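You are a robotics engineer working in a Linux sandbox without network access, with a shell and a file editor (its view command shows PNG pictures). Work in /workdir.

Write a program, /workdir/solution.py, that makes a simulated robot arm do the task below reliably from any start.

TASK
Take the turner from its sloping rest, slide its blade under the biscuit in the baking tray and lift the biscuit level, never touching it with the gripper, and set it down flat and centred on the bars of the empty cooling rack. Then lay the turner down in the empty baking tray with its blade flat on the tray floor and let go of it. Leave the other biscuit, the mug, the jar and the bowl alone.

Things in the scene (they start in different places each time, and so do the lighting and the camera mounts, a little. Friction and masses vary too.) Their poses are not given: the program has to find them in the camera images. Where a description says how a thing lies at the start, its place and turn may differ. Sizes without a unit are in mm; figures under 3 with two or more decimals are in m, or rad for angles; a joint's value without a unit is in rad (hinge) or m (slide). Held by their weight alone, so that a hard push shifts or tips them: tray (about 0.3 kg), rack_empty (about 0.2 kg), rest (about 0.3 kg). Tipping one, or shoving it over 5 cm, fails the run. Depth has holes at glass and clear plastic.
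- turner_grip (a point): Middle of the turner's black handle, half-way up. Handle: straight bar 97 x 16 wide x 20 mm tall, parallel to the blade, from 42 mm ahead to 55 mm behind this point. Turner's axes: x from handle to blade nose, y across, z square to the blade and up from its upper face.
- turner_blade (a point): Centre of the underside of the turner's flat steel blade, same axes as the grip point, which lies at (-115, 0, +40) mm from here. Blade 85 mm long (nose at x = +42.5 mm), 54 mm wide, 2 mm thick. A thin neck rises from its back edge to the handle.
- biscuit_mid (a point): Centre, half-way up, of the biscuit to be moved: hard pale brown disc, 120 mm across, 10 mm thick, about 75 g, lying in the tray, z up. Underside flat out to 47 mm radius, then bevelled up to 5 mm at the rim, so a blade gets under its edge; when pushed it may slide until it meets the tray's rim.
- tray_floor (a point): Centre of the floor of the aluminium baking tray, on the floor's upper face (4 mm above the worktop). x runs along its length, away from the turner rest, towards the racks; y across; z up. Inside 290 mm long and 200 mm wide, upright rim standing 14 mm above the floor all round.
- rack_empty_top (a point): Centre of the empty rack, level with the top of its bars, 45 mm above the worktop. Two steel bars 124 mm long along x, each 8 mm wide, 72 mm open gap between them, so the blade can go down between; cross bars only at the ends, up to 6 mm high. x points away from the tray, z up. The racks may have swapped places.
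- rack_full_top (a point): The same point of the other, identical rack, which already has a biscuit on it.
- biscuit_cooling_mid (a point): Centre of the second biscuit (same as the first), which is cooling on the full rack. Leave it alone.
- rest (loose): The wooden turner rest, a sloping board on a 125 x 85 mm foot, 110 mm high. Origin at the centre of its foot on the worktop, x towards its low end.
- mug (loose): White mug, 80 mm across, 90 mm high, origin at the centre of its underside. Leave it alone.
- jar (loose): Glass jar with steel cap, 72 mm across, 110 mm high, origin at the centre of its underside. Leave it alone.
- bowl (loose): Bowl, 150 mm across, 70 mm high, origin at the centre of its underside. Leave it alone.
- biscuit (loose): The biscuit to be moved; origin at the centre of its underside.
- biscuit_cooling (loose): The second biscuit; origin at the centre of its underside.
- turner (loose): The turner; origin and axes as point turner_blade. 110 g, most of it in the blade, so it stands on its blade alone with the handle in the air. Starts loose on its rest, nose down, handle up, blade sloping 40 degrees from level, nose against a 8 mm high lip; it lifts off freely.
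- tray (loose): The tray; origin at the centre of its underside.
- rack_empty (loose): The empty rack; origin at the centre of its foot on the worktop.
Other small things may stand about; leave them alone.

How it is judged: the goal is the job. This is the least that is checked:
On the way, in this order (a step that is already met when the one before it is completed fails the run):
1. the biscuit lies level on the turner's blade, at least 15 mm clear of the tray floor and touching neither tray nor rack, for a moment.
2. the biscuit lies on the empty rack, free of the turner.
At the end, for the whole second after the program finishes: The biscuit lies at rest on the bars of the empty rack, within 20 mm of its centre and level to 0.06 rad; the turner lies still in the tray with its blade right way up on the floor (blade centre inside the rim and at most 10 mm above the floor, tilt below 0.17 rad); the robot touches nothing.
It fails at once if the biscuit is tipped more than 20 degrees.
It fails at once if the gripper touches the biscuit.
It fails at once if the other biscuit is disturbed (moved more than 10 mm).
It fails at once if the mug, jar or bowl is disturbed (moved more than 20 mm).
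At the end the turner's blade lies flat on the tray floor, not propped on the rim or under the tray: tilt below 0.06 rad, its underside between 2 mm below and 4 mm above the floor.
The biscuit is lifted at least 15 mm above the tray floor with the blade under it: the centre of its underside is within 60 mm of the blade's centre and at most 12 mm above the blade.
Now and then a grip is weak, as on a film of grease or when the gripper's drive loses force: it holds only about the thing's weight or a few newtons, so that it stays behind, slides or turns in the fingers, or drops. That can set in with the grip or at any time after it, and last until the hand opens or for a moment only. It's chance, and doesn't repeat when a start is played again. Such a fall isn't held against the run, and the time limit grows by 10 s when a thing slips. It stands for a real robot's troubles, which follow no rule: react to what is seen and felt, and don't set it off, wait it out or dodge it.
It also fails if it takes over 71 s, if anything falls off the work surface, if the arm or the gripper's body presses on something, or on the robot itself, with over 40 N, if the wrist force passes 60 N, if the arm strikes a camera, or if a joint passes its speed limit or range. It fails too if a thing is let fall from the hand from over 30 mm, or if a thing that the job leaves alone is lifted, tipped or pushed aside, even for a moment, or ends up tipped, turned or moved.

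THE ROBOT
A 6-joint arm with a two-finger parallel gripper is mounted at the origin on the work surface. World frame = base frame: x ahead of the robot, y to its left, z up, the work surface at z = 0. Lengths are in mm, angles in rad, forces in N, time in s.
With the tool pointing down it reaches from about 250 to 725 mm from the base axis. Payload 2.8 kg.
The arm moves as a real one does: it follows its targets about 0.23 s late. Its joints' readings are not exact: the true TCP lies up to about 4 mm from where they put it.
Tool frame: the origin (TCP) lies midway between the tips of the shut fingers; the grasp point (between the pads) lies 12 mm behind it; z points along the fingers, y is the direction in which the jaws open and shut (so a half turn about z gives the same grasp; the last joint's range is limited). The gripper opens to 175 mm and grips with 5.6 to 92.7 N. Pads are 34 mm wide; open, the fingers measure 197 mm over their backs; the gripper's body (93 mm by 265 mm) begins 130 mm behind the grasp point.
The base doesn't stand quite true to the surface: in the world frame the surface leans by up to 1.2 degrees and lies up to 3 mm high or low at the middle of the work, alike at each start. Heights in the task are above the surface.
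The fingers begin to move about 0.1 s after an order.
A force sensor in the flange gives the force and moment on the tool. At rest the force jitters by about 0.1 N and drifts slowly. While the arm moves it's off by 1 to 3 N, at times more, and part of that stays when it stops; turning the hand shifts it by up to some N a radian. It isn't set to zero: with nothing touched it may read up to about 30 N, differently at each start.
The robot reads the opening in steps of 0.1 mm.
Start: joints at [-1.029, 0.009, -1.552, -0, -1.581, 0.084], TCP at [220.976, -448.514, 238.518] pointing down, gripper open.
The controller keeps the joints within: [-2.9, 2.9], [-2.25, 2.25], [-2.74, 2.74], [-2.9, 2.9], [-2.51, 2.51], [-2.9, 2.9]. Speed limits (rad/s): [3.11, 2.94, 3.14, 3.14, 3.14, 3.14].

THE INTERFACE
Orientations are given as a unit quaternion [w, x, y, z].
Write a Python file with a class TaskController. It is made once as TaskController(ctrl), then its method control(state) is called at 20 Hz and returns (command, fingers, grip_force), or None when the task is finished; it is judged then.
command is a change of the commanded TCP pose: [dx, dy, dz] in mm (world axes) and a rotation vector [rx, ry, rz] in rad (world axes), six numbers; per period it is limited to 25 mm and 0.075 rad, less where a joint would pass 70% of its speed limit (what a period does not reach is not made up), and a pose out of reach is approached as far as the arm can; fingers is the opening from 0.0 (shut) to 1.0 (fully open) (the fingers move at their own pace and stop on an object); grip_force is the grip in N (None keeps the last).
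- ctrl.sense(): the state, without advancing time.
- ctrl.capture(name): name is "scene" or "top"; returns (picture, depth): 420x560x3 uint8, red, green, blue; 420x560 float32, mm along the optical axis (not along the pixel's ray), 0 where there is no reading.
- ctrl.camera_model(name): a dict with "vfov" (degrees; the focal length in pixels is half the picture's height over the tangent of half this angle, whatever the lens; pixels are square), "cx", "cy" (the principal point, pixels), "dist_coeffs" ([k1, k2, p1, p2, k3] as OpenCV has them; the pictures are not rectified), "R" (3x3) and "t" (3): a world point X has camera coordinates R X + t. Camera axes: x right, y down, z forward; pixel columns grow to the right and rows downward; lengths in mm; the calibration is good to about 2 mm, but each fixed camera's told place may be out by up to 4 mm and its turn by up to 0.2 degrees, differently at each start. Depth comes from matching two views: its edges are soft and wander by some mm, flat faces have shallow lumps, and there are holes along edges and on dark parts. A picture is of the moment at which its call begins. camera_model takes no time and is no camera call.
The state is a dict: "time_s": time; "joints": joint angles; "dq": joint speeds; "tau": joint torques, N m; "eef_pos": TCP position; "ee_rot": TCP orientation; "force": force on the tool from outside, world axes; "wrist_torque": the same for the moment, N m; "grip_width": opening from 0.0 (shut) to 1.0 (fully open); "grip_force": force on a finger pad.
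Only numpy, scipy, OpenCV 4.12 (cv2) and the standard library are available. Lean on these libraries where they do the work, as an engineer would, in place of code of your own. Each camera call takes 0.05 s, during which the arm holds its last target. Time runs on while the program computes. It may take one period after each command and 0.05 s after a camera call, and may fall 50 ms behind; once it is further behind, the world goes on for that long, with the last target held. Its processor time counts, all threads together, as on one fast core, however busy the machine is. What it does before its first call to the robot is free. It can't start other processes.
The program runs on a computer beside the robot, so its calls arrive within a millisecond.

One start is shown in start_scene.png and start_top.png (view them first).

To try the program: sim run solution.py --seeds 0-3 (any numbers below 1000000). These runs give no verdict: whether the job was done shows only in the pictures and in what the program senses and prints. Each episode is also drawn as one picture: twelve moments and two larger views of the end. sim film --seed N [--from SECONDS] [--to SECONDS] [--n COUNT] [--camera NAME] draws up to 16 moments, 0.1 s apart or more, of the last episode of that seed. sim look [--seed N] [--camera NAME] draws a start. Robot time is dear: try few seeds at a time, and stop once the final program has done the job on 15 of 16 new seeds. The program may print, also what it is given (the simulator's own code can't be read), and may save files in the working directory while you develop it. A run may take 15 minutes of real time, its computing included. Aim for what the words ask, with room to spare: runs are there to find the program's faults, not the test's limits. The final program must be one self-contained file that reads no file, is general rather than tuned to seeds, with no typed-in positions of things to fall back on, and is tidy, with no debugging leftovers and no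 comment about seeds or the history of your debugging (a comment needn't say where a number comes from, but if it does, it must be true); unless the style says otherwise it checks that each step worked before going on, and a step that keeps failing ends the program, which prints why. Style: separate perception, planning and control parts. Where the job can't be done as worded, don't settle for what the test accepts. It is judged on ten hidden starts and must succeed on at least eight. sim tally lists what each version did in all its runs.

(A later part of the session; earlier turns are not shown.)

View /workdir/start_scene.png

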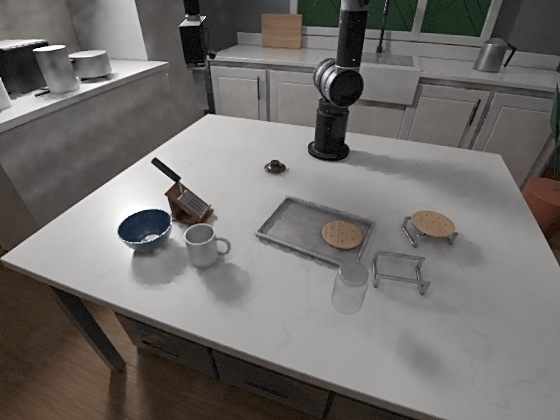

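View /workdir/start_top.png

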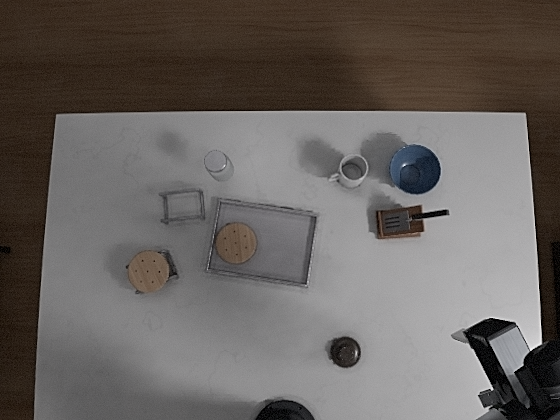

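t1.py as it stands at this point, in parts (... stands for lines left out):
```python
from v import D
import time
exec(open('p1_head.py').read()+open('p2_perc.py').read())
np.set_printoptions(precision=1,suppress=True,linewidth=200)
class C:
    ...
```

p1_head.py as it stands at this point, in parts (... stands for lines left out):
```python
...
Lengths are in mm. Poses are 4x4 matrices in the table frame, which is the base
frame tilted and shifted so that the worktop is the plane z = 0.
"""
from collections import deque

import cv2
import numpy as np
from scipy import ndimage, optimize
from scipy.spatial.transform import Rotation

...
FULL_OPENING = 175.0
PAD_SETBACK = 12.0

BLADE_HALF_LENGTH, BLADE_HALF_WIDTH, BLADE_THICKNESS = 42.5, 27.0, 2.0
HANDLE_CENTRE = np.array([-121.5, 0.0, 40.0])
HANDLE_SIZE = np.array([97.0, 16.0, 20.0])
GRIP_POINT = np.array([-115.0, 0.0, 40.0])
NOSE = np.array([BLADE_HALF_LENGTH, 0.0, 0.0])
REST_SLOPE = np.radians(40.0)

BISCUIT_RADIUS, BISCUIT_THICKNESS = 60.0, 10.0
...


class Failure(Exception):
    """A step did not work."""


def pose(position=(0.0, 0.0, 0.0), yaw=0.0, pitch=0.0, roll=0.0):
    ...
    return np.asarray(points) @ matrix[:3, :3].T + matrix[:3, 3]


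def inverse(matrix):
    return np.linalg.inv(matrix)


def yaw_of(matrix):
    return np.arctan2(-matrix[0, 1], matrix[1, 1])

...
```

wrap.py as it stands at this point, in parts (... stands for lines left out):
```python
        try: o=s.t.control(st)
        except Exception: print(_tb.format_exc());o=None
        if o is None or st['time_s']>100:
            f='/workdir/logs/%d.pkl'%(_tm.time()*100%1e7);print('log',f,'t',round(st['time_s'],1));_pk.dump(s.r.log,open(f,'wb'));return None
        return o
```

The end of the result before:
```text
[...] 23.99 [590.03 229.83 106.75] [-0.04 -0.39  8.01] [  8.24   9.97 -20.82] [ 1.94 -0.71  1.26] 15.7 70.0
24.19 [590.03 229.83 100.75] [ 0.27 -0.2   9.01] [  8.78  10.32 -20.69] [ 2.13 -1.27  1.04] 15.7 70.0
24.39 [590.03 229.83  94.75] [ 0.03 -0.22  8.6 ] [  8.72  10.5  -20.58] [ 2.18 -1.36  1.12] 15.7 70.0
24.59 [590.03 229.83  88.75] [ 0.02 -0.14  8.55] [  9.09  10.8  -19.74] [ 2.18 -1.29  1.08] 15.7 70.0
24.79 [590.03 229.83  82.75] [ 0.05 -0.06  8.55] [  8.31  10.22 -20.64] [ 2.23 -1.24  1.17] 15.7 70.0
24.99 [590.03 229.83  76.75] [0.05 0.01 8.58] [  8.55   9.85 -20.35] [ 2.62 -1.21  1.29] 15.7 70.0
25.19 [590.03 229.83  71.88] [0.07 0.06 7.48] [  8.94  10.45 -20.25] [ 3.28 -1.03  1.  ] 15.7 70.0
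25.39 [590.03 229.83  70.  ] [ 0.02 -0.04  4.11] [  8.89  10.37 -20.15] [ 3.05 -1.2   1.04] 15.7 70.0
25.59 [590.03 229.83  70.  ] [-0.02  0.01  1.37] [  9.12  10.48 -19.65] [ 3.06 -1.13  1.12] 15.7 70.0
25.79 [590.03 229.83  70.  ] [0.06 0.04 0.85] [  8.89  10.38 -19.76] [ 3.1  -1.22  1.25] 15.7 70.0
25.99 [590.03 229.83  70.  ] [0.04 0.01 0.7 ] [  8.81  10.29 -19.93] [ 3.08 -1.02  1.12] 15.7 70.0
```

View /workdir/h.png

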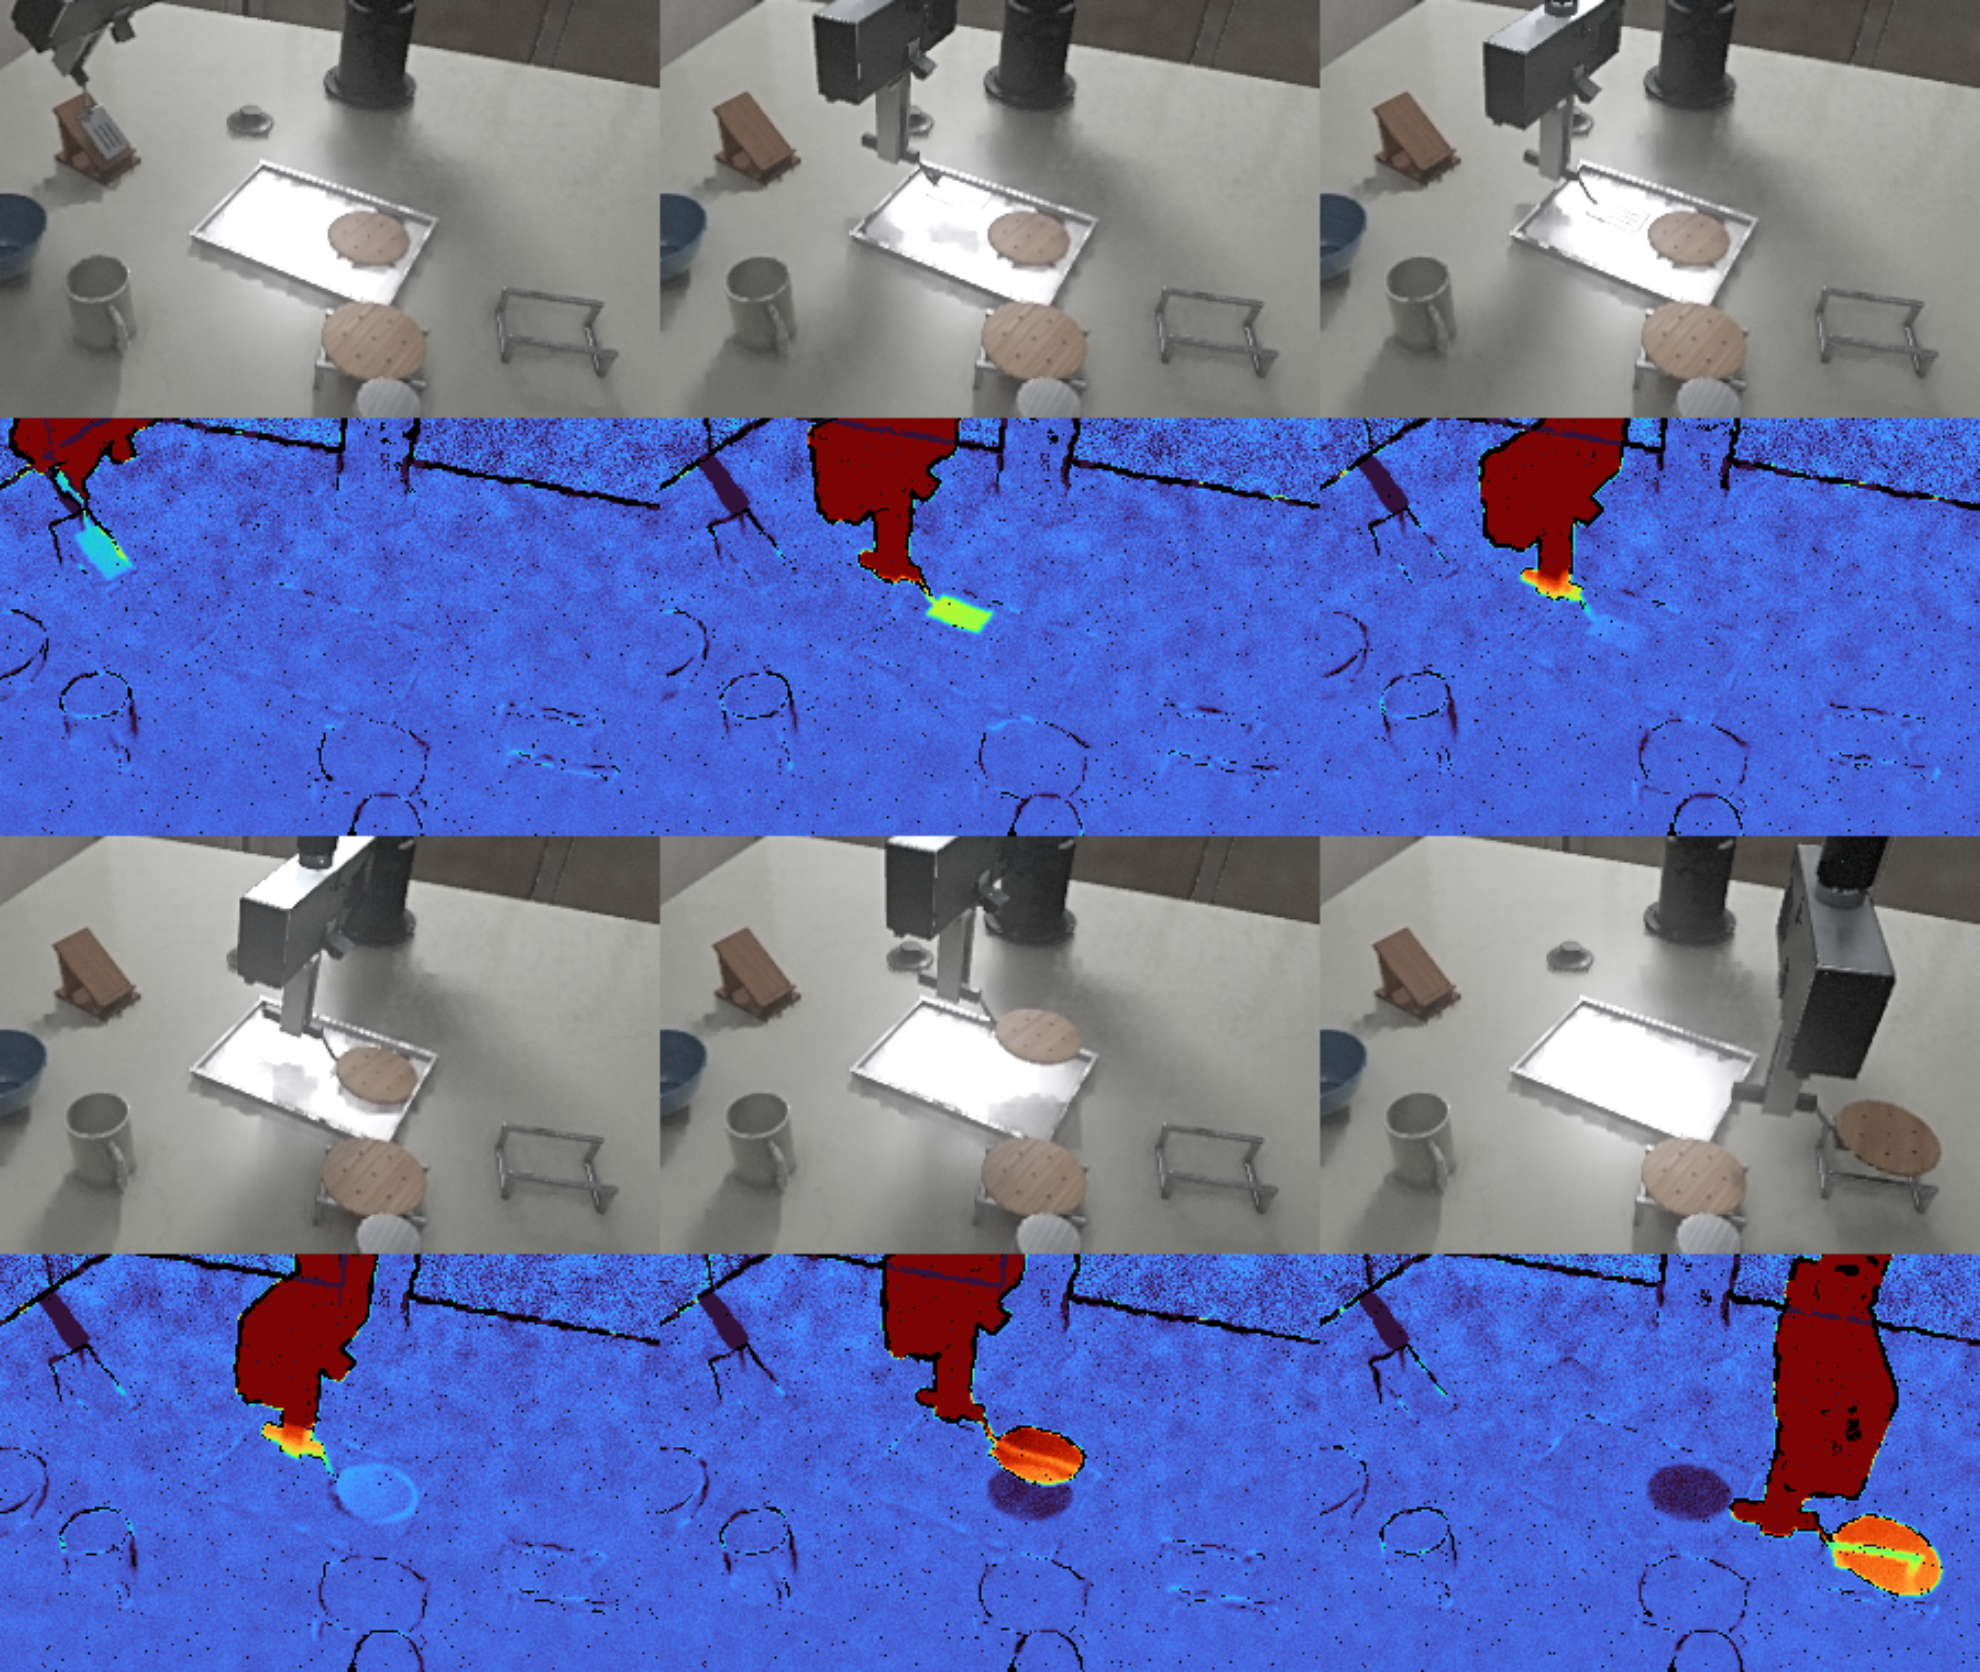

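```bash
cd /workdir; rm logs/1690983.pkl; python3 - <<'E'
s=open('p1_head.py').read()
def rep(a,b):
    global s
    assert a in s,a
    s=s.replace(a,b)
rep("from collections import deque\n\n","")
rep("BLADE_HALF_LENGTH, BLADE_HALF_WIDTH, BLADE_THICKNESS = 42.5, 27.0, 2.0","BLADE_HALF_LENGTH, BLADE_HALF_WIDTH, BLADE_THICKNESS = 42.5, 27.0, 2.0")
rep("GRIP_POINT = np.array([-115.0, 0.0, 40.0])\n","")
rep("REST_SLOPE = np.radians(40.0)","REST_SLOPE, REST_HEIGHT = np.radians(40.0), 110.0")
rep('''    """A step did not work."""
''','''    """The job cannot go on."""


class Setback(Exception):
    """A step did not work; the turner is to be put down and taken anew."""
''')
rep('''def inverse(matrix):
    return np.linalg.inv(matrix)


''','')
rep("from scipy import ndimage","from numpy.linalg import inv as inverse\nfrom scipy import ndimage")
open('p1_head.py','w').write(s)

s=open('p2_perc.py').read()
rep("    DBG.append(round(float(-fit.fun),2))\n","")
rep('''    cover = cv2.matchTemplate(np.pad(view.camera.rectify(likely, top_height), size // 2), disc / disc.sum(), cv2.TM_CCORR)''',
'''    likely = np.pad(view.camera.rectify(likely, top_height), size // 2)
    cover = cv2.matchTemplate(likely, disc / disc.sum(), cv2.TM_CCORR)''')
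rep('''    def heights(self):''','''    def steady(self, step):
        """Pixels that have a reading and lie on no depth edge greater than `step`."""
        return self.valid & (cv2.morphologyEx(self.depth, cv2.MORPH_GRADIENT, np.ones((2, 2), np.uint8)) < step)

    def heights(self):''')
rep('''        steady = cv2.morphologyEx(view.depth, cv2.MORPH_GRADIENT, np.ones((2, 2), np.uint8)) < 20
''','')
rep("view.valid & steady &","view.steady(20) &")
rep('''def height_map(view):
    """The greatest height seen over each cell of the map."""
    points = view.points()[view.valid]
    points = points[on_map(points)]
''','''def height_map(view, ceiling):
    """The greatest height below `ceiling` seen over each cell of the map."""
    points = view.points()[view.steady(60)]
    points = points[on_map(points) & (points[:, 2] < ceiling)]
''')
s=s[:s.index("def find_turner")]+'''def find_turner(views, heading):
    """Pose of the loose, upright turner. If it lies flat, its nose is taken to be towards `heading`."""
    features = [(view.camera, view.blackness()) for view in views]
    for lowest in (REST_HEIGHT + 5, 25):
        fits = []
        for centre, axis in handle_candidates(views, lowest):
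            if (-axis[2] if abs(axis[2]) > 0.35 else axis @ heading) < 0:
                axis = -axis
            params = [*centre, np.arctan2(axis[1], axis[0]), -np.arcsin(axis[2])]
            for _ in range(2):
                params, shares = fit_outline(features, handle_corners, params, np.array([15, 15, 15, 0.3, 0.3]), 0.08)
            centre, yaw, pitch = params[:3], params[3], params[4]
            if centre[2] > REST_HEIGHT and abs(pitch - REST_SLOPE) < 0.1:
                pitch = REST_SLOPE
            elif abs(centre[2] - HANDLE_CENTRE[2] - TRAY_FLOOR / 2) < 7 and abs(pitch) < 0.08:
                pitch = 0.0
            turner = pose(centre, yaw, pitch) @ pose(-HANDLE_CENTRE)
            dbg('cand', np.round(params, 2), np.round(shares, 2))
            if np.mean(shares) > 0.7 and min(apply(turner, [NOSE, -NOSE])[:, 2]) > -10:
                fits.append((np.mean(shares), turner))
        if fits:
            return max(fits, key=lambda fit: fit[0])[1]
    raise Failure("the turner is not to be seen standing upright")


BLADE_FACE = grid(np.linspace(-28, 28, 7), np.linspace(-14, 14, 3), [BLADE_THICKNESS])
BISCUIT_FACE = grid(np.linspace(-28, 28, 5), np.linspace(-28, 28, 5), [BLADE_THICKNESS + BISCUIT_THICKNESS])


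def has_sunk(view, face, tolerance):
    """Whether the camera sees past most of the points where a face should be."""
    errors = view.depth_errors(face)
    errors = errors[errors > -30]
    return len(errors) >= 6 and np.median(errors) > tolerance


def fit_face(points):
    """Which points lie on the plane z = a x + b y + c that most of them share, and (a, b, c)."""
    design = np.c_[points[:, :2], np.ones(len(points))]
    plane = np.array([0, 0, np.median(points[:, 2])])
    for tolerance in (10, 6, 4, 4):
        inliers = np.abs(design @ plane - points[:, 2]) < tolerance
        plane = np.linalg.lstsq(design[inliers], points[inliers, 2], rcond=None)[0]
    return inliers, plane


def find_held_blade(view, turner, pivot):
    """Pose of the bare blade in the air, expected at `turner` but perhaps turned about `pivot`; or None."""
    pitches = np.arange(-0.5, 1.6, 0.025)
    trials = [turner @ pose(pivot, pitch=pitch) @ pose(-pivot) for pitch in pitches]
    errors = view.depth_errors(np.vstack([apply(trial, BLADE_FACE) for trial in trials]))
    support = np.nan_to_num(np.exp(-(errors / 10) ** 2)).reshape(len(trials), -1).mean(axis=1)
    if support.max() < 0.3:
        return None
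    blade = trials[support.argmax()]
    points = apply(inverse(blade), view.points()[view.valid])
    points = points[np.all(np.abs(points - [5, 0, BLADE_THICKNESS]) < [58, 42, 12], axis=1)]
    inliers, plane = fit_face(points)
    low, high = np.percentile(points[inliers, :2], [12, 88], axis=0)
    middle = (low + high) / 2
    dbg('blade', support.max().round(2), inliers.sum(), (high - low).round(1), plane.round(3))
    return blade @ pose([*middle, plane @ [*middle, 1] - BLADE_THICKNESS], pitch=-np.arctan(plane[0]))


def find_carried_biscuit(view, expected):
    """Centre of the upper face of the biscuit near the pose `expected`, and its pitch from that pose; or None."""
    points = apply(inverse(expected), view.points()[view.steady(20) & (view.brownness() > 0.04)])
    points = points[(np.linalg.norm(points[:, :2], axis=1) < BISCUIT_RADIUS + 10) & (np.abs(points[:, 2]) < 30)]
    if len(points) < 200:
        return None
    inliers, plane = fit_face(points)
    if inliers.sum() < 200:
        return None
    guess = apply(expected, points[inliers].mean(axis=0))
    centre, share = refine_biscuit([view], guess)
    dbg('load', inliers.sum(), plane.round(3), round(share, 2), (centre - guess).round(1))
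    return (centre if share > 0.4 else guess), -np.arctan(plane[0])


'''
open('p2_perc.py','w').write(s)
E
cat > p3_plan.py <<'E'
# ------------------------------------------------------------------ planning
# The hand frame has its origin between the pads and the axes of a well-held turner.

GRASP_POINT = np.array([-97.0, 0.0, 40.0])  # forward on the handle, where the load's moment is small
NOMINAL_HOLD = pose(-GRASP_POINT)
SCOOP_PITCH = 0.04  # nose down, so that the nose and not the heel meets the floor
SCOOP_GAP = 12.0  # between the nose and the biscuit at touch-down
NOSE_LEAD = 22.0  # of the nose beyond the biscuit's centre; the neck allows little more
BISCUIT_AT_RIM = TRAY_HALF_LENGTH - BISCUIT_RADIUS
LOOK_HEIGHT = 45.0  # of the nose, for the camera to tell the blade from the tray
UNDER_BARS = RACK_TOP - 14.0
CLEARANCE = 16.0

FINGERTIPS = grid([-17, 17], [-35, 0, 35], [-PAD_SETBACK])
TURNER_UNDERSIDE = np.vstack([
    grid(np.linspace(-BLADE_HALF_LENGTH, BLADE_HALF_LENGTH, 4), [-BLADE_HALF_WIDTH, 0, BLADE_HALF_WIDTH], [0]),
    grid(np.linspace(-170, -70, 5), [-15, 15], [28])])
HANGING_TURNER = grid(np.linspace(-40, 60, 5), [-BLADE_HALF_WIDTH, 0, BLADE_HALF_WIDTH],
                      [-np.linalg.norm(NOSE - GRASP_POINT) - 5])


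def coordinates(matrix):
    """Position, yaw, pitch and roll."""
    return np.r_[matrix[:3, 3], Rotation.from_matrix(matrix[:3, :3]).as_euler("ZYX")]


def from_coordinates(values):
    return pose(values[:3], *values[3:])


def timed_path(poses, speed, turn_rate, ramp):
    """Coordinates along straight lines through the poses, one row a period, with the corners eased."""
    keys = np.array([coordinates(matrix) for matrix in poses])
    keys[:, 3:] = np.unwrap(keys[:, 3:], axis=0)
    legs = np.diff(keys, axis=0)
    durations = np.maximum(np.linalg.norm(legs[:, :3], axis=1) / speed, np.linalg.norm(legs[:, 3:], axis=1) / turn_rate)
    key_times = np.r_[0, np.cumsum(durations + 1e-6)]
    window = max(1, round(ramp / PERIOD))
    times = np.arange(1 - window, key_times[-1] / PERIOD + window) * PERIOD
    return np.transpose([np.convolve(np.interp(times, key_times, column), np.ones(window) / window, "valid")
                         for column in keys.T])


class Obstacles:
    """A height map of the worktop, for planning routes over what stands on it."""

    def __init__(self, heights):
        self.heights = heights

    def forget_handle(self, turner):
        """Take out the handle that stood above the rest."""
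        cells = np.rint(map_index(apply(turner, grid([-190, -60], [-25, 25], [40]))).T[:, ::-1]).astype(np.int32)
        footprint = cv2.fillConvexPoly(np.zeros(MAP_SHAPE, np.uint8), cv2.convexHull(cells), 1) > 0
        self.heights[footprint] = np.minimum(self.heights[footprint], REST_HEIGHT)

    def route(self, start, goal, body):
        """Hand poses from start to goal, raised where need be to keep the points `body` clear."""
        keys = np.array([coordinates(start), coordinates(goal)])
        keys[:, 3:] = np.unwrap(keys[:, 3:], axis=0)
        line = np.linspace(*keys, 2 + int(np.linalg.norm(keys[1, :3] - keys[0, :3]) / 15))
        heights = ndimage.maximum_filter(self.heights, 2 * int(CLEARANCE / MAP_STEP) + 1)
        for values in line:
            points = apply(from_coordinates(values), body)
            below = ndimage.map_coordinates(heights, map_index(points), order=0)
            values[2] += max(0, np.max(below + CLEARANCE - points[:, 2]))
        z = line[:, 2]
        line[:, 2] = np.minimum(np.maximum.accumulate(z), np.maximum.accumulate(z[::-1])[::-1])
        return [from_coordinates(values) for values in line] + [goal]


def hand_for(nose, hold):
    """The hand's pose that brings the turner's nose to the pose `nose`."""
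    return nose @ pose(-NOSE) @ inverse(hold)


def laying_arc(spot, hold):
    """Poses of the upright hand that lay a turned turner flat, about its nose at the pose `spot`."""
    pitch = pitch_of(hold)
    nose = apply(hold, NOSE)
    return [spot @ pose(-apply(pose(pitch=back), nose)) for back in np.linspace(0, -pitch, 10)]


def in_tray(tray, point, margin):
    x, y, _ = apply(inverse(tray), point)
    return abs(x) < TRAY_HALF_LENGTH - margin and abs(y) < TRAY_HALF_WIDTH - margin


def blade_is_under(turner, biscuit):
    """Whether lifting the blade would lift the biscuit, or its edge."""
    x, y, _ = apply(inverse(turner), biscuit)
    return np.hypot(max(abs(x) - BLADE_HALF_LENGTH, 0), max(abs(y) - BLADE_HALF_WIDTH, 0)) < BISCUIT_RADIUS


E
cat > p4_ctl.py <<'E'
# ------------------------------------------------------------------- control
# Motions are generators that yield one command a period.

HAND_TO_TCP = pose([0, 0, -PAD_SETBACK], pitch=np.pi)
FIRM_GRIP, LOOSE_GRIP = 90.0, 8.0
OPENING = 50.0


class Arm:
    """Moves the hand in the table frame and reads the robot's senses."""

    def __init__(self, state, table):
        self.state, self.table = state, table
        self.target = self.hand
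        self.opening, self.grip = OPENING, FIRM_GRIP

    @property
    def hand(self):
        tcp = pose(self.state["eef_pos"])
        tcp[:3, :3] = Rotation.from_quat(np.roll(self.state["ee_rot"], -1)).as_matrix()
        return inverse(self.table) @ tcp @ inverse(HAND_TO_TCP)

    @property
    def width(self):
        return self.state["grip_width"] * FULL_OPENING

    @property
    def force(self):
        return np.asarray(self.state["force"])

    @property
    def nose_moment(self):
        """Moment about the jaws' axis in N m; it grows when the nose is pushed up."""
        return -self.state["wrist_torque"] @ (self.table @ self.target)[:3, 1]

    def command(self, target):
        before, after = (self.table @ matrix @ HAND_TO_TCP for matrix in (self.target, target))
        self.target = target
        turn = Rotation.from_matrix(after[:3, :3] @ before[:3, :3].T).as_rotvec()
        dbg_note(cmd=coordinates(target), meas=coordinates(self.hand), m=self.nose_moment)
        return np.r_[after[:3, 3] - before[:3, 3], turn], self.opening / FULL_OPENING, self.grip

    def wait(self, seconds):
        for _ in range(round(seconds / PERIOD)):
            yield self.command(self.target)

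    def settle(self):
        """Wait for the arm to catch up, and reckon the next move from where it is."""
        yield from self.wait(0.35)
        for _ in range(15):
            before = self.hand
            yield self.command(self.target)
            if np.linalg.norm((self.hand - before)[:3, 3]) < 0.12:
                break
        self.target = self.hand

    def follow(self, goals, speed, turn_rate=0.6, ramp=0.35, watch=None):
        """Move through the goals. Stops, and returns True, as soon as `watch()` is true."""
        path = timed_path([self.target, *goals], speed, turn_rate, ramp)
        index, clock = 0, self.state["time_s"]
        while index < len(path) - 1:
            if watch and watch():
                return True
            late = self.state["time_s"] - clock > 1.5 * PERIOD
            index, clock = min(index + 1 + late, len(path) - 1), self.state["time_s"]
            yield self.command(from_coordinates(path[index]))
        return False

    def go(self, goals, speed, **options):
        """Move through the goals and come to rest on the last."""
        for _ in range(2):
            stopped = yield from self.follow(goals, speed, **options)
            yield from self.settle()
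            miss = np.linalg.norm((self.hand - goals[-1])[:3, 3])
            if stopped or miss < 3:
                return stopped
            dbg('MISS', miss)
            goals = goals[-1:]
        if miss > 8:
            raise Failure(f"the arm stops {miss:.0f} mm short of its goal")
        return False

    def touch_down(self, depth):
        """Lower the hand slowly until the nose touches. Returns the hand's pose then, or None."""
        moments = []
        for _ in range(3):
            moments.append(self.nose_moment)
            yield self.command(self.target)
        free = np.mean(moments)
        touched = yield from self.follow([pose([0, 0, -depth]) @ self.target], 6, ramp=PERIOD,
                                         watch=lambda: self.nose_moment - free > 0.12)
        return self.hand if touched else None

    def set_fingers(self, opening):
        self.opening, self.grip = opening, FIRM_GRIP
        yield from self.wait(0.25)
        for _ in range(20):
            before = self.width
            yield self.command(self.target)
            if abs(self.width - before) < 0.3:
                break


E
cat > p5_task.py <<'E'
# ------------------------------------------------------------- task sequence

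ATTEMPTS = 4


class TaskController:
    """Surveys the scene, does what is left to do, and surveys again until the job is seen to be done."""

    def __init__(self, ctrl):
        self.ctrl = ctrl
        self.top, self.scene = Camera(ctrl, "top"), Camera(ctrl, "scene")
        self.arm = self.home = self.obstacles = None
        self.tray = self.rack = self.turner = self.biscuit = self.other_biscuit = None
        self.racked = False
        self.hold = NOMINAL_HOLD  # the turner's pose in the hand
        self.load = None  # the carried biscuit's place on the blade
        self.put_down = None  # the way to put the turner down should the present step go wrong
        self.last_glance = 0.0
        self.steps = self.run()

    def control(self, state):
        if self.arm:
            self.arm.state = state
        try:
            return next(self.steps, None)
        except Failure as failure:
            print(f"Giving up: {failure}.")
            return None

    def run(self):
        self.survey(self.calibrate())
        for _ in range(ATTEMPTS):
            try:
                yield from self.take_turner()
                if not self.racked:
                    yield from self.scoop()
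                    yield from self.lift_biscuit()
                    yield from self.set_biscuit_down()
                yield from self.leave_rack()
                yield from self.lay_turner_down()
            except Setback as setback:
                print(f"Setback at {self.arm.state['time_s']:.1f} s: {setback}.")
                if self.holds_turner():
                    yield from self.put_down()
            yield from self.let_go()
            self.survey([self.top.look(3), self.scene.look(3)])
            if self.job_is_done():
                return
        raise Failure(f"the job is not done after {ATTEMPTS} attempts")

    # Looking and checking

    def calibrate(self):
        """Set up the table frame and the cameras from the first views, and return those."""
        views = [self.top.look(3), self.scene.look(3)]
        self.arm = Arm(self.ctrl.sense(), level_cameras(views))
        self.home = self.arm.hand
        biscuits = [find_biscuit(views[0], support + BISCUIT_THICKNESS) for support in (TRAY_FLOOR, RACK_TOP)]
        if any(biscuit is None for biscuit in biscuits):
            raise Failure("the two biscuits are not to be seen")
        register_cameras(views, biscuits)
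        self.other_biscuit = biscuits[1]
        dbg_note(cams=[(c.pose, c.white) for c in (self.top, self.scene)], table=self.arm.table)
        return views

    def survey(self, views):
        """Find everything, with the arm at home and out of the cameras' way."""
        self.tray = find_tray(views)
        self.obstacles = Obstacles(height_map(views[0], self.home[2, 3] - 35))
        biscuit = None
        if self.rack is not None:
            biscuit = find_biscuit(views[0], RACK_TOP + BISCUIT_THICKNESS, avoid=self.other_biscuit)
        self.racked = biscuit is not None
        if not self.racked:
            biscuit = find_biscuit(views[0], TRAY_FLOOR + BISCUIT_THICKNESS)
            if biscuit is None or not in_tray(self.tray, biscuit, BISCUIT_RADIUS - 10):
                raise Failure("the biscuit lies neither flat in the tray nor on the rack")
            self.rack = find_empty_rack(views)
        self.biscuit = refine_biscuit(views, biscuit)[0]
        self.turner = find_turner(views, self.tray[:3, 0])
        dbg('survey tray', coordinates(self.tray)[[0, 1, 3]], 'rack', coordinates(self.rack)[[0, 1, 3]], 'biscuit', apply(inverse(self.rack if self.racked else self.tray), self.biscuit), 'other', apply(inverse(self.rack), self.other_biscuit), refine_biscuit(views, self.other_biscuit)[0][:2], 'turner', coordinates(self.turner), apply(inverse(self.tray), self.turner[:3, 3]))

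    def job_is_done(self):
        if not self.racked:
            return False
        offset = np.linalg.norm(self.biscuit[:2] - self.rack[:2, 3])
        flat = abs(pitch_of(self.turner)) < 0.06 and abs(self.turner[2, 3] - TRAY_FLOOR) < 6
        if not (flat and in_tray(self.tray, self.turner[:3, 3], BLADE_HALF_LENGTH)):
            return False
        if offset > 20:
            raise Failure(f"the biscuit lies {offset:.0f} mm from the rack's centre")
        print(f"Done: the biscuit lies {offset:.0f} mm from the rack's centre and the turner flat in the tray.")
        return True

    def holds_turner(self):
        return self.arm.width > HANDLE_SIZE[1] / 2

    def check_grip(self):
        if not self.holds_turner():
            raise Setback("the turner is not between the fingers")
        if self.arm.state["grip_force"] < FIRM_GRIP / 2:
            raise Setback("the grip is weak")

    def has_slipped(self):
        """Whether the turner has left the fingers or is seen to have sunk, with its load."""
        self.last_glance = self.arm.state["time_s"]
        face = BLADE_FACE if self.load is None else BISCUIT_FACE + self.load
        return not self.holds_turner() or has_sunk(self.scene.look(), apply(self.arm.hand @ self.hold, face), 16)

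    def glance(self):
        """`has_slipped` for use on the move, where each picture costs a period."""
        due = self.arm.state["time_s"] - self.last_glance > 0.17
        return self.has_slipped() if due else not self.holds_turner()

    def measure_hold(self):
        """Measure how the bare turner lies in the hand; returns whether it has turned."""
        hand = self.arm.hand
        blade = find_held_blade(self.scene.look(3), hand @ NOMINAL_HOLD, GRASP_POINT)
        if blade is None:
            raise Setback("the blade is not to be seen at the hand")
        seen = inverse(hand) @ blade
        swing = np.arctan2(-seen[2, 3], seen[0, 3]) - np.arctan2(GRASP_POINT[2], -GRASP_POINT[0])
        pitch = (swing + pitch_of(seen)) / 2
        turned = abs(pitch) > 0.07
        self.hold = pose(seen[:3, 3], pitch=pitch if turned else 0.0)
        dbg('hold', seen[:3, 3] + GRASP_POINT, np.array([swing, pitch_of(seen)]))
        return turned

    def measure_load(self):
        """Measure the biscuit's place on the blade; returns how far the turner has turned since last measured."""
        turner = self.arm.hand @ self.hold
        top = self.load + [0, 0, BLADE_THICKNESS + BISCUIT_THICKNESS]
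        found = find_carried_biscuit(self.scene.look(3), turner @ pose(top))
        if found is None or not self.holds_turner():
            raise Setback("the biscuit is not on the blade")
        centre, slope = apply(inverse(turner), found[0]), found[1]
        swing = (top[2] - centre[2]) / (centre[0] - GRASP_POINT[0])
        pitch = (swing + slope) / 2
        dbg('load at', centre, np.array([swing, slope]))
        if abs(pitch) > 0.025:
            self.hold = pose(pitch=pitch) @ self.hold
        self.load = apply(inverse(self.arm.hand @ self.hold), found[0]) * [1, 1, 0]
        return pitch

    # Moving the turner

    def nose_at(self, frame, x, y, z, pitch=0.0):
        """The hand's pose for the nose at a place in the tray's or the rack's frame."""
        return hand_for(frame @ pose([x, y, z], pitch=pitch), self.hold)

    def nose_in(self, frame):
        return apply(inverse(frame) @ self.arm.hand @ self.hold, NOSE)

    def carry_to(self, goal):
        """Carry the turner, level, to the hand pose `goal`. Stops, and returns True, if it slips."""
        body = TURNER_UNDERSIDE
        if self.load is not None:
            body = np.vstack([body, biscuit_top(self.load)])
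        start = self.arm.target
        level = pose(start[:3, 3], yaw_of(start), pitch_of(goal))
        route = [level] + self.obstacles.route(level, goal, apply(self.hold, body))
        dbg('route z', np.array([r[2, 3] for r in route]).round())
        return (yield from self.arm.go(route, 180, ramp=0.45, watch=self.glance))

    def take_turner(self):
        """Grasp the handle; unless the blade is under a biscuit, lift the turner off and check that it comes."""
        dbg('take')
        arm = self.arm
        self.hold, self.load = NOMINAL_HOLD, None
        grasp = self.turner @ pose(GRASP_POINT)
        route = self.obstacles.route(arm.target, grasp @ pose([0, 0, 70]), FINGERTIPS)
        yield from arm.follow(route + [grasp @ pose([0, 0, 45])], 280, turn_rate=0.8)
        yield from arm.go([grasp], 90)
        self.put_down = lambda: self.press_down([grasp])
        yield from arm.set_fingers(0.0)
        self.check_grip()
        self.obstacles.forget_handle(self.turner)
        if not blade_is_under(self.turner, self.biscuit):
            yield from arm.go([grasp @ pose([-3, 0, 25])], 70)
            self.check_grip()
            if self.has_slipped():
                raise Setback("the turner stays behind")

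    def scoop(self):
        """Slide the blade under the biscuit, which comes to rest against the far rim."""
        dbg('scoop')
        arm, tray = self.arm, self.tray
        x, y, _ = apply(inverse(tray), self.biscuit)
        if blade_is_under(self.turner, self.biscuit):
            _, y, floor = self.nose_in(tray)
            self.hold = self.hold @ pose([0, 0, TRAY_FLOOR - floor])
        else:
            yield from self.touch_floor(x - BISCUIT_RADIUS - SCOOP_GAP, y)
        self.put_down = self.lower_to_floor
        start = self.nose_in(tray)[0]
        halfway = max(start, BISCUIT_AT_RIM - BISCUIT_RADIUS + 25)
        yield from self.slide(start, halfway, y)
        found = find_carried_biscuit(self.scene.look(2), tray @ pose([BISCUIT_AT_RIM, y, TRAY_RIM - 2]))
        if found is None:
            raise Setback("the biscuit is lost from sight")
        x = apply(inverse(tray), found[0])[0]
        dbg('halfway', apply(inverse(tray), found[0]), found[1])
        if x > BISCUIT_AT_RIM + 15:
            yield from self.slide(halfway, BISCUIT_AT_RIM - BISCUIT_RADIUS - SCOOP_GAP, y)
            raise Setback("the blade pushes the biscuit and does not go under it")
        yield from self.slide(halfway, BISCUIT_AT_RIM + NOSE_LEAD, y)
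        self.check_grip()
        self.load = NOSE - [NOSE_LEAD, 0, 0]

    def touch_floor(self, x, y):
        """Bring the nose down on the tray's floor, and correct the hold by the height at which it touches."""
        arm, tray = self.arm, self.tray
        if x < 2 * BLADE_HALF_LENGTH + 8 - TRAY_HALF_LENGTH:
            yield from self.lay_turner_down()
            raise Failure("there is no room for the blade behind the biscuit")
        self.put_down = self.lay_turner_down
        if (yield from self.carry_to(self.nose_at(tray, x, y, LOOK_HEIGHT))) or self.measure_hold():
            raise Setback("the turner has slipped in the fingers")
        self.check_grip()
        self.put_down = self.lower_to_floor
        yield from arm.go([self.nose_at(tray, x, y, TRAY_FLOOR + 7, SCOOP_PITCH)], 70)
        touch = yield from arm.touch_down(16)
        if touch is None:
            raise Setback("the floor is not felt through the turner")
        dbg('touch', apply(touch @ self.hold, NOSE)[2] - TRAY_FLOOR)
        self.hold = self.hold @ pose([0, 0, TRAY_FLOOR - apply(touch @ self.hold, NOSE)[2]])

    def slide(self, start, end, y):
        """Move the nose along the tray, just off its floor."""
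        arm = self.arm
        first, last = (self.nose_at(self.tray, x, y, TRAY_FLOOR + 0.8, SCOOP_PITCH) for x in (start, end))
        yield from arm.follow([first], 30, turn_rate=0.15, ramp=PERIOD)
        free = arm.force
        if (yield from arm.go([last], 45, ramp=0.25, watch=lambda: np.linalg.norm(arm.force - free) > 12)):
            raise Setback("the blade jams")

    def lift_biscuit(self):
        """Lift the biscuit clear of the rim and check that it lies level and well on the blade."""
        dbg('lift')
        x, y, z = self.nose_in(self.tray)
        away = self.nose_at(self.tray, x - 4, y, z + 2, SCOOP_PITCH)
        yield from self.arm.go([away, self.nose_at(self.tray, x - 8, y, TRAY_FLOOR + 24)], 40, ramp=0.25)
        self.check_grip()
        if abs(self.measure_load()) > 0.07:
            raise Setback("the turner has turned under the biscuit")
        if self.load[0] > BLADE_HALF_LENGTH - 10 or abs(self.load[1]) > 18:
            raise Setback("the biscuit is not well on the blade")

    def set_biscuit_down(self):
        """Carry the biscuit to the rack and lower the blade between the bars."""
        dbg('carry')
        arm = self.arm
        self.put_down = self.lay_turner_down

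        def centred(aside, z):
            x, y, _ = NOSE - self.load
            return self.nose_at(self.rack, x, aside + np.clip(y / 3, -4, 4), z)

        for aside in (0, 7, -7):
            for _ in range(4):
                slipped = yield from self.carry_to(centred(aside, RACK_TOP + CLEARANCE))
                if abs(self.measure_load()) < 0.025 and not slipped:
                    break
            dbg('lower')
            free = arm.nose_moment
            blocked = yield from arm.go([centred(aside, RACK_TOP + 6)], 40, ramp=0.2) if False else arm.go(
                [centred(aside, UNDER_BARS)], 25, ramp=0.25, watch=lambda: arm.nose_moment - free > 0.4)
            if not blocked:
                self.load, self.racked = None, True
                self.biscuit = apply(self.rack, [0, 0, RACK_TOP + BISCUIT_THICKNESS])
                return
            dbg('BLOCKED')
            yield from arm.go([centred(aside, RACK_TOP + CLEARANCE)], 40)
            self.measure_load()
        raise Failure("the blade does not go down between the bars")

    def leave_rack(self):
        """Draw the blade out from under the racked biscuit, if that is where it is."""
        dbg('leave')
        self.put_down = self.lay_turner_down
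        if blade_is_under(self.arm.hand @ self.hold, self.biscuit):
            x, y, _ = self.nose_in(self.rack)
            clear = min(apply(inverse(self.rack), self.biscuit)[0] - BISCUIT_RADIUS, -RACK_HALF_LENGTH) - 12
            yield from self.arm.go([self.nose_at(self.rack, x, y, UNDER_BARS),
                                    self.nose_at(self.rack, clear, y, UNDER_BARS)], 100)
            yield from self.arm.follow([pose([0, 0, 25]) @ self.arm.target], 120, ramp=0.2)

    def lay_turner_down(self):
        """Lay the bare turner flat in the tray, behind the biscuit if that may be there, however it lies in the hand."""
        dbg('lay')
        arm, tray = self.arm, self.tray
        self.load = None
        x, y = (60.0, 0.0) if self.racked else (-TRAY_HALF_LENGTH + 2 * BLADE_HALF_LENGTH + 25, 0.0)
        spot = tray @ pose([x, y, TRAY_FLOOR])
        turned = abs(pitch_of(self.hold)) > 0.07 or self.has_slipped()
        if not turned:
            turned = yield from self.carry_to(self.nose_at(tray, x, y, LOOK_HEIGHT))
        try:
            if self.holds_turner() and (turned or self.measure_hold()):
                above = spot @ pose([-40, 0, 30 - HANGING_TURNER[0, 2]])
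                yield from arm.go(self.obstacles.route(arm.target, above, HANGING_TURNER), 150, ramp=0.5)
                self.measure_hold()
        except Setback:
            if self.holds_turner():
                raise Failure("the turner is in the hand but not to be seen") from None
        if self.holds_turner():
            arc = laying_arc(spot, self.hold)
            yield from arm.go([pose([0, 0, 25]) @ arc[0], pose([0, 0, 5]) @ arc[0]], 80)
            if abs(pitch_of(self.hold)) > 0.07:
                yield from self.press_down([pose([0, 0, -1]) @ hand for hand in arc])
            else:
                touch = yield from arm.touch_down(10)
                if touch is not None:
                    yield from arm.follow([touch], 30, ramp=PERIOD)

    def lower_to_floor(self):
        """Lower the hand to where the blade lies flat on the tray's floor."""
        hand = self.arm.hand
        yield from self.press_down([pose([*hand[:2, 3], TRAY_FLOOR + GRASP_POINT[2]], yaw_of(hand))])

    def press_down(self, goals):
        """Move the turner on to a support, loosening the grip to let it turn if it resists."""
        arm = self.arm
        free_force, free_moment = arm.force, arm.nose_moment

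        def resists():
            push = np.linalg.norm(arm.force - free_force)
            if push > 5 or arm.nose_moment - free_moment > 0.35:
                arm.grip = LOOSE_GRIP
            return push > 25 or not self.holds_turner()

        yield from arm.follow(goals[:1], 25, ramp=0.15, watch=resists)
        if len(goals) > 1:
            yield from arm.follow(goals[1:], 70, watch=resists)
        yield from arm.settle()

    def let_go(self):
        """Open the fingers, back them out and go home."""
        dbg('let go')
        arm = self.arm
        yield from arm.set_fingers(OPENING)
        out = arm.target @ pose([0, 0, 70])
        yield from arm.follow([out], 150)
        yield from arm.go(self.obstacles.route(out, self.home, FINGERTIPS), 300, turn_rate=0.8)
E
sed -i 's/yield from arm.go(\[centred(aside, RACK_TOP + 6)\], 40, ramp=0.2) if False else arm.go(/yield from arm.go(/' p5_task.py
cat > wrap.py <<'E'

import pickle as _pk, time as _tm, traceback as _tb, os as _os
np.set_printoptions(precision=2,suppress=True,linewidth=220)
_TC=TaskController;_R=None
def dbg(*a):
    print('%.1f'%_R.t,*a);_R.log.append(('dbg',_R.t,a))
def dbg_note(**k): _R.log.append(('note',_R.t,k))
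class _Rec:
    def __init__(s,c): s.c=c;s.log=[];s.t=0;s.caps=[]
    def sense(s): return s.c.sense()
    def camera_model(s,n):
        m=s.c.camera_model(n);s.log.append(('model',s.t,n,m));return m
    def capture(s,n):
        r=s.c.capture(n);s.caps.append((s.t,n,r));return r
class TaskController:
    def __init__(s,c):
        global _R
        _R=s.r=_Rec(c);s.t=_TC(s.r);s.weak=False;s.f0=None
    def control(s,st):
        s.r.t=st['time_s'];s.r.log.append(('state',s.r.t,dict(st)))
        try: o=s.t.control(st)
        except Exception: print(_tb.format_exc());o=None
        if o is not None:
            w=o[1]==0 and st['grip_width']<.1 and st['grip_force']<.7*o[2]
            if w!=s.weak: dbg('*** WEAK' if w else '*** weak ends',round(st['grip_force'],1),round(st['grip_width']*175,1));s.weak=w
            o=inject(s,st,o)
        if o is None or st['time_s']>85:
            f='/workdir/logs/%d'%(_tm.time()*100%1e7);print('log',f,'t',round(st['time_s'],1));_pk.dump(s.r.log,open(f+'.pkl','wb'))
            for i in range(0,len(s.r.caps),30): _pk.dump(s.r.caps[i:i+30],open(f+'_c%03d.cap'%i,'wb'))
            return None
        return o
def inject(s,st,o): return o
E
cat > mk.sh <<'E'
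cat p1_head.py p2_perc.py p3_plan.py p4_ctl.py p5_task.py > all.py
cat all.py wrap.py > dev.py
grep -v -E '^\s*dbg(_note)?\(' all.py > solution.py
E
sh mk.sh; sim run dev.py --seeds 1-4
```

```text
seed 1: ran (51.01 s, 1.31 s of it while the program computed)
  peaks (forces smoothed over 0.04 s; joint_speed as a share of its limit): {'wrist_N': 8.29, 'joint_speed': 0.51}
  printed:
    0.0 cand [ 507.73 -486.25  163.68    1.37    0.71] [0.95 0.98]
    0.0 survey tray [597.74 -62.37   1.7 ] rack [595.42 219.57   1.72] biscuit [54.72 -5.15 14.  ] other [152.67  54.79  55.  ] [520.79 361.3 ] turner [ 521.14 -420.24   54.94    1.37    0.7     0.  ] [-344.54  123.43   54.94]
    0.0 take
    4.8 scoop
    4.8 route z [168. 168. 164. 159. 155. 151. 146. 142. 138. 133. 129. 124. 120. 116. 111. 107. 103.  98.  94.  89.  85.  85.]
    Setback at 7.2 s: the turner has slipped in the fingers.
    7.2 lay
    10.6 blade 0.89 304 [60.6 34.2] [ 0.08 -0.01  1.08]
    10.6 hold [-5.47 -0.85 -8.07] [ 0.09 -0.  ]
    14.9 let go
    19.0 cand [ 541.83 -463.41   37.88    2.79    1.17] [0.05 0.62]
    19.0 cand [ 618.55 -255.36   47.7     1.6    -0.01] [0.96 0.94]
    19.0 survey tray [597.65 -62.56   1.71] rack [595.21 219.62   1.72] biscuit [54.81 -5.36 14.  ] other [153.07  53.22  55.  ] [520.83 361.35] turner [ 615.2 -133.9    7.7    1.6    0.     0. ] [-73.05  -7.84   7.7 ]
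    19.0 take
    24.4 scoop
    24.4 route z [72. 87. 87. 87. 85.]
    25.6 blade 0.94 299 [61.8 36.5] [ 0.06 -0.05  1.7 ]
    25.6 hold [-3.68 -0.66 -5.07] [ 0.06 -0.01]
    28.6 touch -1.918326117239229
    30.9 load 938 [-0.01  0.   -2.38] 0.51 [-1.6  0.5  0. ]
    30.9 halfway [87.13 -5.5  13.6 ] 0.015101329073041188
    33.0 lift
    34.1 load 871 [-0.03  0.02 -0.37] 0.5 [-2.6  1.4  0. ]
    34.1 load at [23.41 -0.29 11.55] [0.   0.03]
    34.1 carry
    34.1 route z [ 71.  78.  78.  78.  78.  80. 102. 102. 102. 102. 102. 102. 102. 102. 102. 104. 104.]
    36.5 load 968 [-0.01 -0.02  0.84] 0.75 [-4.7  0.7  0. ]
    36.5 load at [21.37  1.15 12.93] [-0.01  0.01]
    36.5 lower
    38.4 leave
    40.5 lay
    40.5 route z [99. 99. 98. 97. 96. 95. 94. 93. 92. 91. 90. 89. 88. 88.]
    42.3 blade 0.95 326 [62.1 36.7] [ 0.05 -0.01  2.71]
    42.3 hold [-2.41 -0.15 -4.09] [0.05 0.  ]
    45.1 let go
    48.8 cand [ 537.88 -466.63   33.89    3.      1.17] [0.  0.7]
    48.8 cand [ 613.66 -164.23   47.54    1.7     0.  ] [1.   0.98]
    48.8 survey tray [597.89 -62.24   1.7 ] rack [595.21 219.62   1.72] biscuit [-2.41  0.83 55.  ] other [153.07  53.22  55.  ] [520.85 361.33] turner [597.55 -43.81   7.54   1.7    0.     0.  ] [18.31 -2.11  7.54]
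    Done: the biscuit lies 3 mm from the rack's centre and the turner flat in the tray.
    log /workdir/logs/1747858 t 48.8
seed 2: ran (33.27 s, 0.67 s of it while the program computed)
  peaks (forces smoothed over 0.04 s; joint_speed as a share of its limit): {'wrist_N': 8.57, 'joint_speed': 0.53}
  printed:
    0.0 cand [ 405.56 -386.85  161.7     1.22    0.71] [1.   0.95]
    0.0 survey tray [526.05 -62.8    1.45] rack [622.04 222.39   1.7 ] biscuit [64.74 13.52 14.  ] other [161.12 219.18  55.  ] [380.73 353.75] turner [ 428.91 -323.66   52.96    1.22    0.7     0.  ] [-270.69   64.89   52.96]
    0.0 take
    5.1 scoop
    5.1 route z [166. 166. 160. 154. 148. 141. 138. 138. 138. 116. 110. 104.  98.  91.  85.  85.]
    8.2 blade 0.92 202 [60.5 35.4] [ 0.06 -0.07  2.33]
    8.2 hold [-3.8  -3.34 -4.27] [ 0.05 -0.01]
    11.2 touch -1.507181535596172
    13.2 load 693 [-0.02  0.01 -1.43] 1.0 [-4.9 -1.7  0. ]
    13.2 halfway [83.13 12.51 14.49] 0.016782923438718563
    15.3 lift
    16.4 load 653 [-0.02  0.01  0.06] 0.9 [-6.8 -2.8  0. ]
    16.4 load at [18.67 -3.37 11.97] [0.   0.02]
    16.4 carry
    16.4 route z [ 71.  79.  79.  79.  79.  79.  80. 102. 102. 102. 102. 102. 102. 102. 102. 102. 103. 103. 104. 104.]
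    19.0 load 1023 [-0.02 -0.01  0.26] 0.8 [-4.5 -2.4  0. ]
    19.0 load at [18.42 -7.25 12.37] [-0.    0.02]
    19.0 lower
    20.9 leave
    23.0 lay
    23.0 route z [ 99. 102.  98.  97.  96.  96.  95.  94.  93.  92.  92.  91.  90.  89.  89.  88.  88.]
    25.1 blade 0.95 232 [60.9 35.9] [ 0.01 -0.04  0.75]
    25.1 hold [-3.85 -3.33 -3.49] [0.05 0.01]
    27.7 let go
    31.4 cand [ 442.78 -376.91   52.4    -2.8     0.98] [0.11 0.71]
    31.4 cand [ 513.5  -164.53   45.4     1.43   -0.02] [1.   0.95]
    31.4 survey tray [526.08 -62.7    1.45] rack [622.04 222.39   1.7 ] biscuit [ 0.98 -5.77 55.  ] other [161.12 219.18  55.  ] [380.68 353.67] turner [530.69 -44.25   5.4    1.43   0.     0.  ] [18.87 -2.35  5.4 ]
    Done: the biscuit lies 6 mm from the rack's centre and the turner flat in the tray.
    log /workdir/logs/1747237 t 31.4
seed 3: ran (36.18 s, 0.68 s of it while the program computed)
  peaks (forces smoothed over 0.04 s; joint_speed as a share of its limit): {'wrist_N': 6.52, 'joint_speed': 0.48}
  printed:
    0.1 cand [ 553.85 -462.93  157.23    1.58    0.72] [1.   0.96]
    0.1 survey tray [503.32 -84.67   1.6 ] rack [407.41 219.46   1.72] biscuit [48.06 -4.6  14.  ] other [ 146.95 -190.47   55.  ] [572.81 393.14] turner [ 553.42 -395.56   48.49    1.58    0.7    -0.  ] [-312.01  -42.53   48.49]
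    0.1 take
    5.0 scoop
    5.0 route z [161. 161. 156. 151. 145. 140. 138. 138. 138. 118. 112. 107. 101.  96.  90.  85.  85.]
    5.4 *** WEAK 16.1 15.9
    5.5 *** weak ends 90.0 15.6
    8.2 blade 0.91 214 [62.8 34.9] [-0.03 -0.01  0.58]
    8.2 hold [-3.17 -3.56 -3.69] [0.04 0.06]
    10.6 touch 2.396975798738712
    12.9 load 681 [-0.02  0.01 -1.51] 1.0 [-4.9 -2.5  0. ]
    12.9 halfway [84.65 -3.96 14.42] 0.02239245058514293
    15.0 lift
    16.1 load 642 [-0.06  0.01  0.41] 0.74 [-6.2 -2.6  0. ]
    16.1 load at [21.73  3.38 12.16] [-0.    0.06]
    16.1 carry
    16.1 route z [ 74.  82.  82.  82.  82.  82.  84.  86.  88. 100. 101. 101. 103. 105. 105. 105. 105. 105. 107. 107.]
    18.6 load 573 [-0.06  0.    4.1 ] 0.95 [-8.2 -1.6  0. ]
    18.6 load at [23.28  3.35 16.01] [-0.03  0.06]
    18.6 lower
    20.5 leave
    22.6 lay
    22.6 route z [102. 102. 101. 100.  99.  99.  98.  97.  96.  95.  94.  94.  93.  92.  91.  91.]
    24.6 blade 0.93 221 [61.2 33.9] [-0.05 -0.01  2.58]
    24.6 hold [-2.44 -2.99 -4.15] [0.05 0.1 ]
    26.9 blade 0.93 224 [59.3 31. ] [-0.01 -0.    2.83]
    26.9 hold [-2.73 -4.71 -3.93] [0.04 0.06]
    30.7 let go
    34.3 cand [ 503.92 -188.35   44.04    1.59   -0.01] [1. 1.]
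    34.3 cand [ 571.89 -438.37   41.36   -3.43    1.08] [0.   0.52]
    34.3 cand [ 805.65 -241.31   39.36    2.42    1.69] [0.59 0.38]
    34.3 survey tray [503.34 -84.77   1.6 ] rack [407.41 219.46   1.72] biscuit [ 0.26  0.25 55.  ] other [ 146.95 -190.47   55.  ] [572.76 393.1 ] turner [501.25 -66.88   4.04   1.59   0.     0.  ] [17.93  1.63  4.04]
    Done: the biscuit lies 0 mm from the rack's centre and the turner flat in the tray.
    log /workdir/logs/1745739 t 34.3
seed 4: ran (34.84 s, 1.04 s of it while the program computed)
  peaks (forces smoothed over 0.04 s; joint_speed as a share of its limit): {'wrist_N': 5.67, 'joint_speed': 0.48}
  printed:
    0.0 cand [ 557.53 -345.02  156.21    1.58    0.7 ] [1.   0.94]
    0.0 survey tray [676.82  99.76   1.45] rack [561.88 354.35   1.79] biscuit [65.69 -7.66 14.  ] other [-59.01 117.98  55.  ] [460.64 270.33] turner [ 557.2  -277.66   47.47    1.58    0.7     0.  ] [-389.36   71.78   47.47]
    0.0 take
    5.3 scoop
    5.3 route z [161. 161. 157. 153. 149. 146. 142. 138. 138. 130. 127. 123. 119. 115. 111. 108. 104. 100.  96.  93.  89.  85.  85.]
    9.1 blade 0.96 379 [61.8 36.2] [-0.02 -0.05  1.07]
    9.1 hold [-2.39 -1.39  1.55] [-0.01 -0.01]
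    12.2 touch -1.690420022761324
    14.1 load 1241 [-0.03  0.   -0.3 ] 0.97 [-3.6 -1.6  0. ]
    14.1 halfway [85.29 -8.49 15.61] 0.03246696212258974
    16.2 lift
    17.3 load 1175 [-0.01 -0.01  0.1 ] 0.88 [-4.  -2.5  0. ]
    17.3 load at [18.57  0.02 12.13] [-0.    0.01]
    17.3 carry
    17.3 route z [ 64.  72.  72.  72.  73.  74.  86.  92.  92.  92.  94.  94.  95.  98. 107. 109.  98.]
    19.8 load 964 [-0.02  0.01  0.73] 0.79 [-5.6 -1.6  0. ]
    19.8 load at [17.14  0.4  12.7 ] [-0.01  0.02]
    19.8 lower
    21.7 leave
    23.8 lay
    23.8 route z [93. 94. 92. 90. 89. 88. 87. 86. 85. 84. 83. 82. 82.]
    25.6 blade 0.97 410 [61.2 36.8] [-0.03 -0.07  1.29]
    25.6 hold [-2.13 -0.84  1.8 ] [-0.01  0.01]
    28.4 let go
    32.9 cand [ 593.29 -323.93   42.41   -2.41    1.32] [0.   0.53]
    32.9 cand [664.27  -4.09  45.46   1.44  -0.02] [0.94 0.98]
    32.9 cand [ 721.21 -191.18   72.31    1.85    0.39] [0.27 0.32]
    32.9 survey tray [676.97 100.     1.45] rack [561.88 354.35   1.79] biscuit [ 0.18 -1.98 55.  ] other [-59.01 117.98  55.  ] [460.69 270.39] turner [679.66 116.43   5.46   1.44   0.     0.  ] [16.64 -0.63  5.46]
    Done: the biscuit lies 2 mm from the rack's centre and the turner flat in the tray.
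    log /workdir/logs/1745375 t 32.9
seed 1 drawn, picture: /workdir/pics/film_17_1.png
seed 2 drawn, picture: /workdir/pics/film_17_2.png
seed 3 drawn, picture: /workdir/pics/film_17_3.png
seed 4 drawn, picture: /workdir/pics/film_17_4.png
4 run
```

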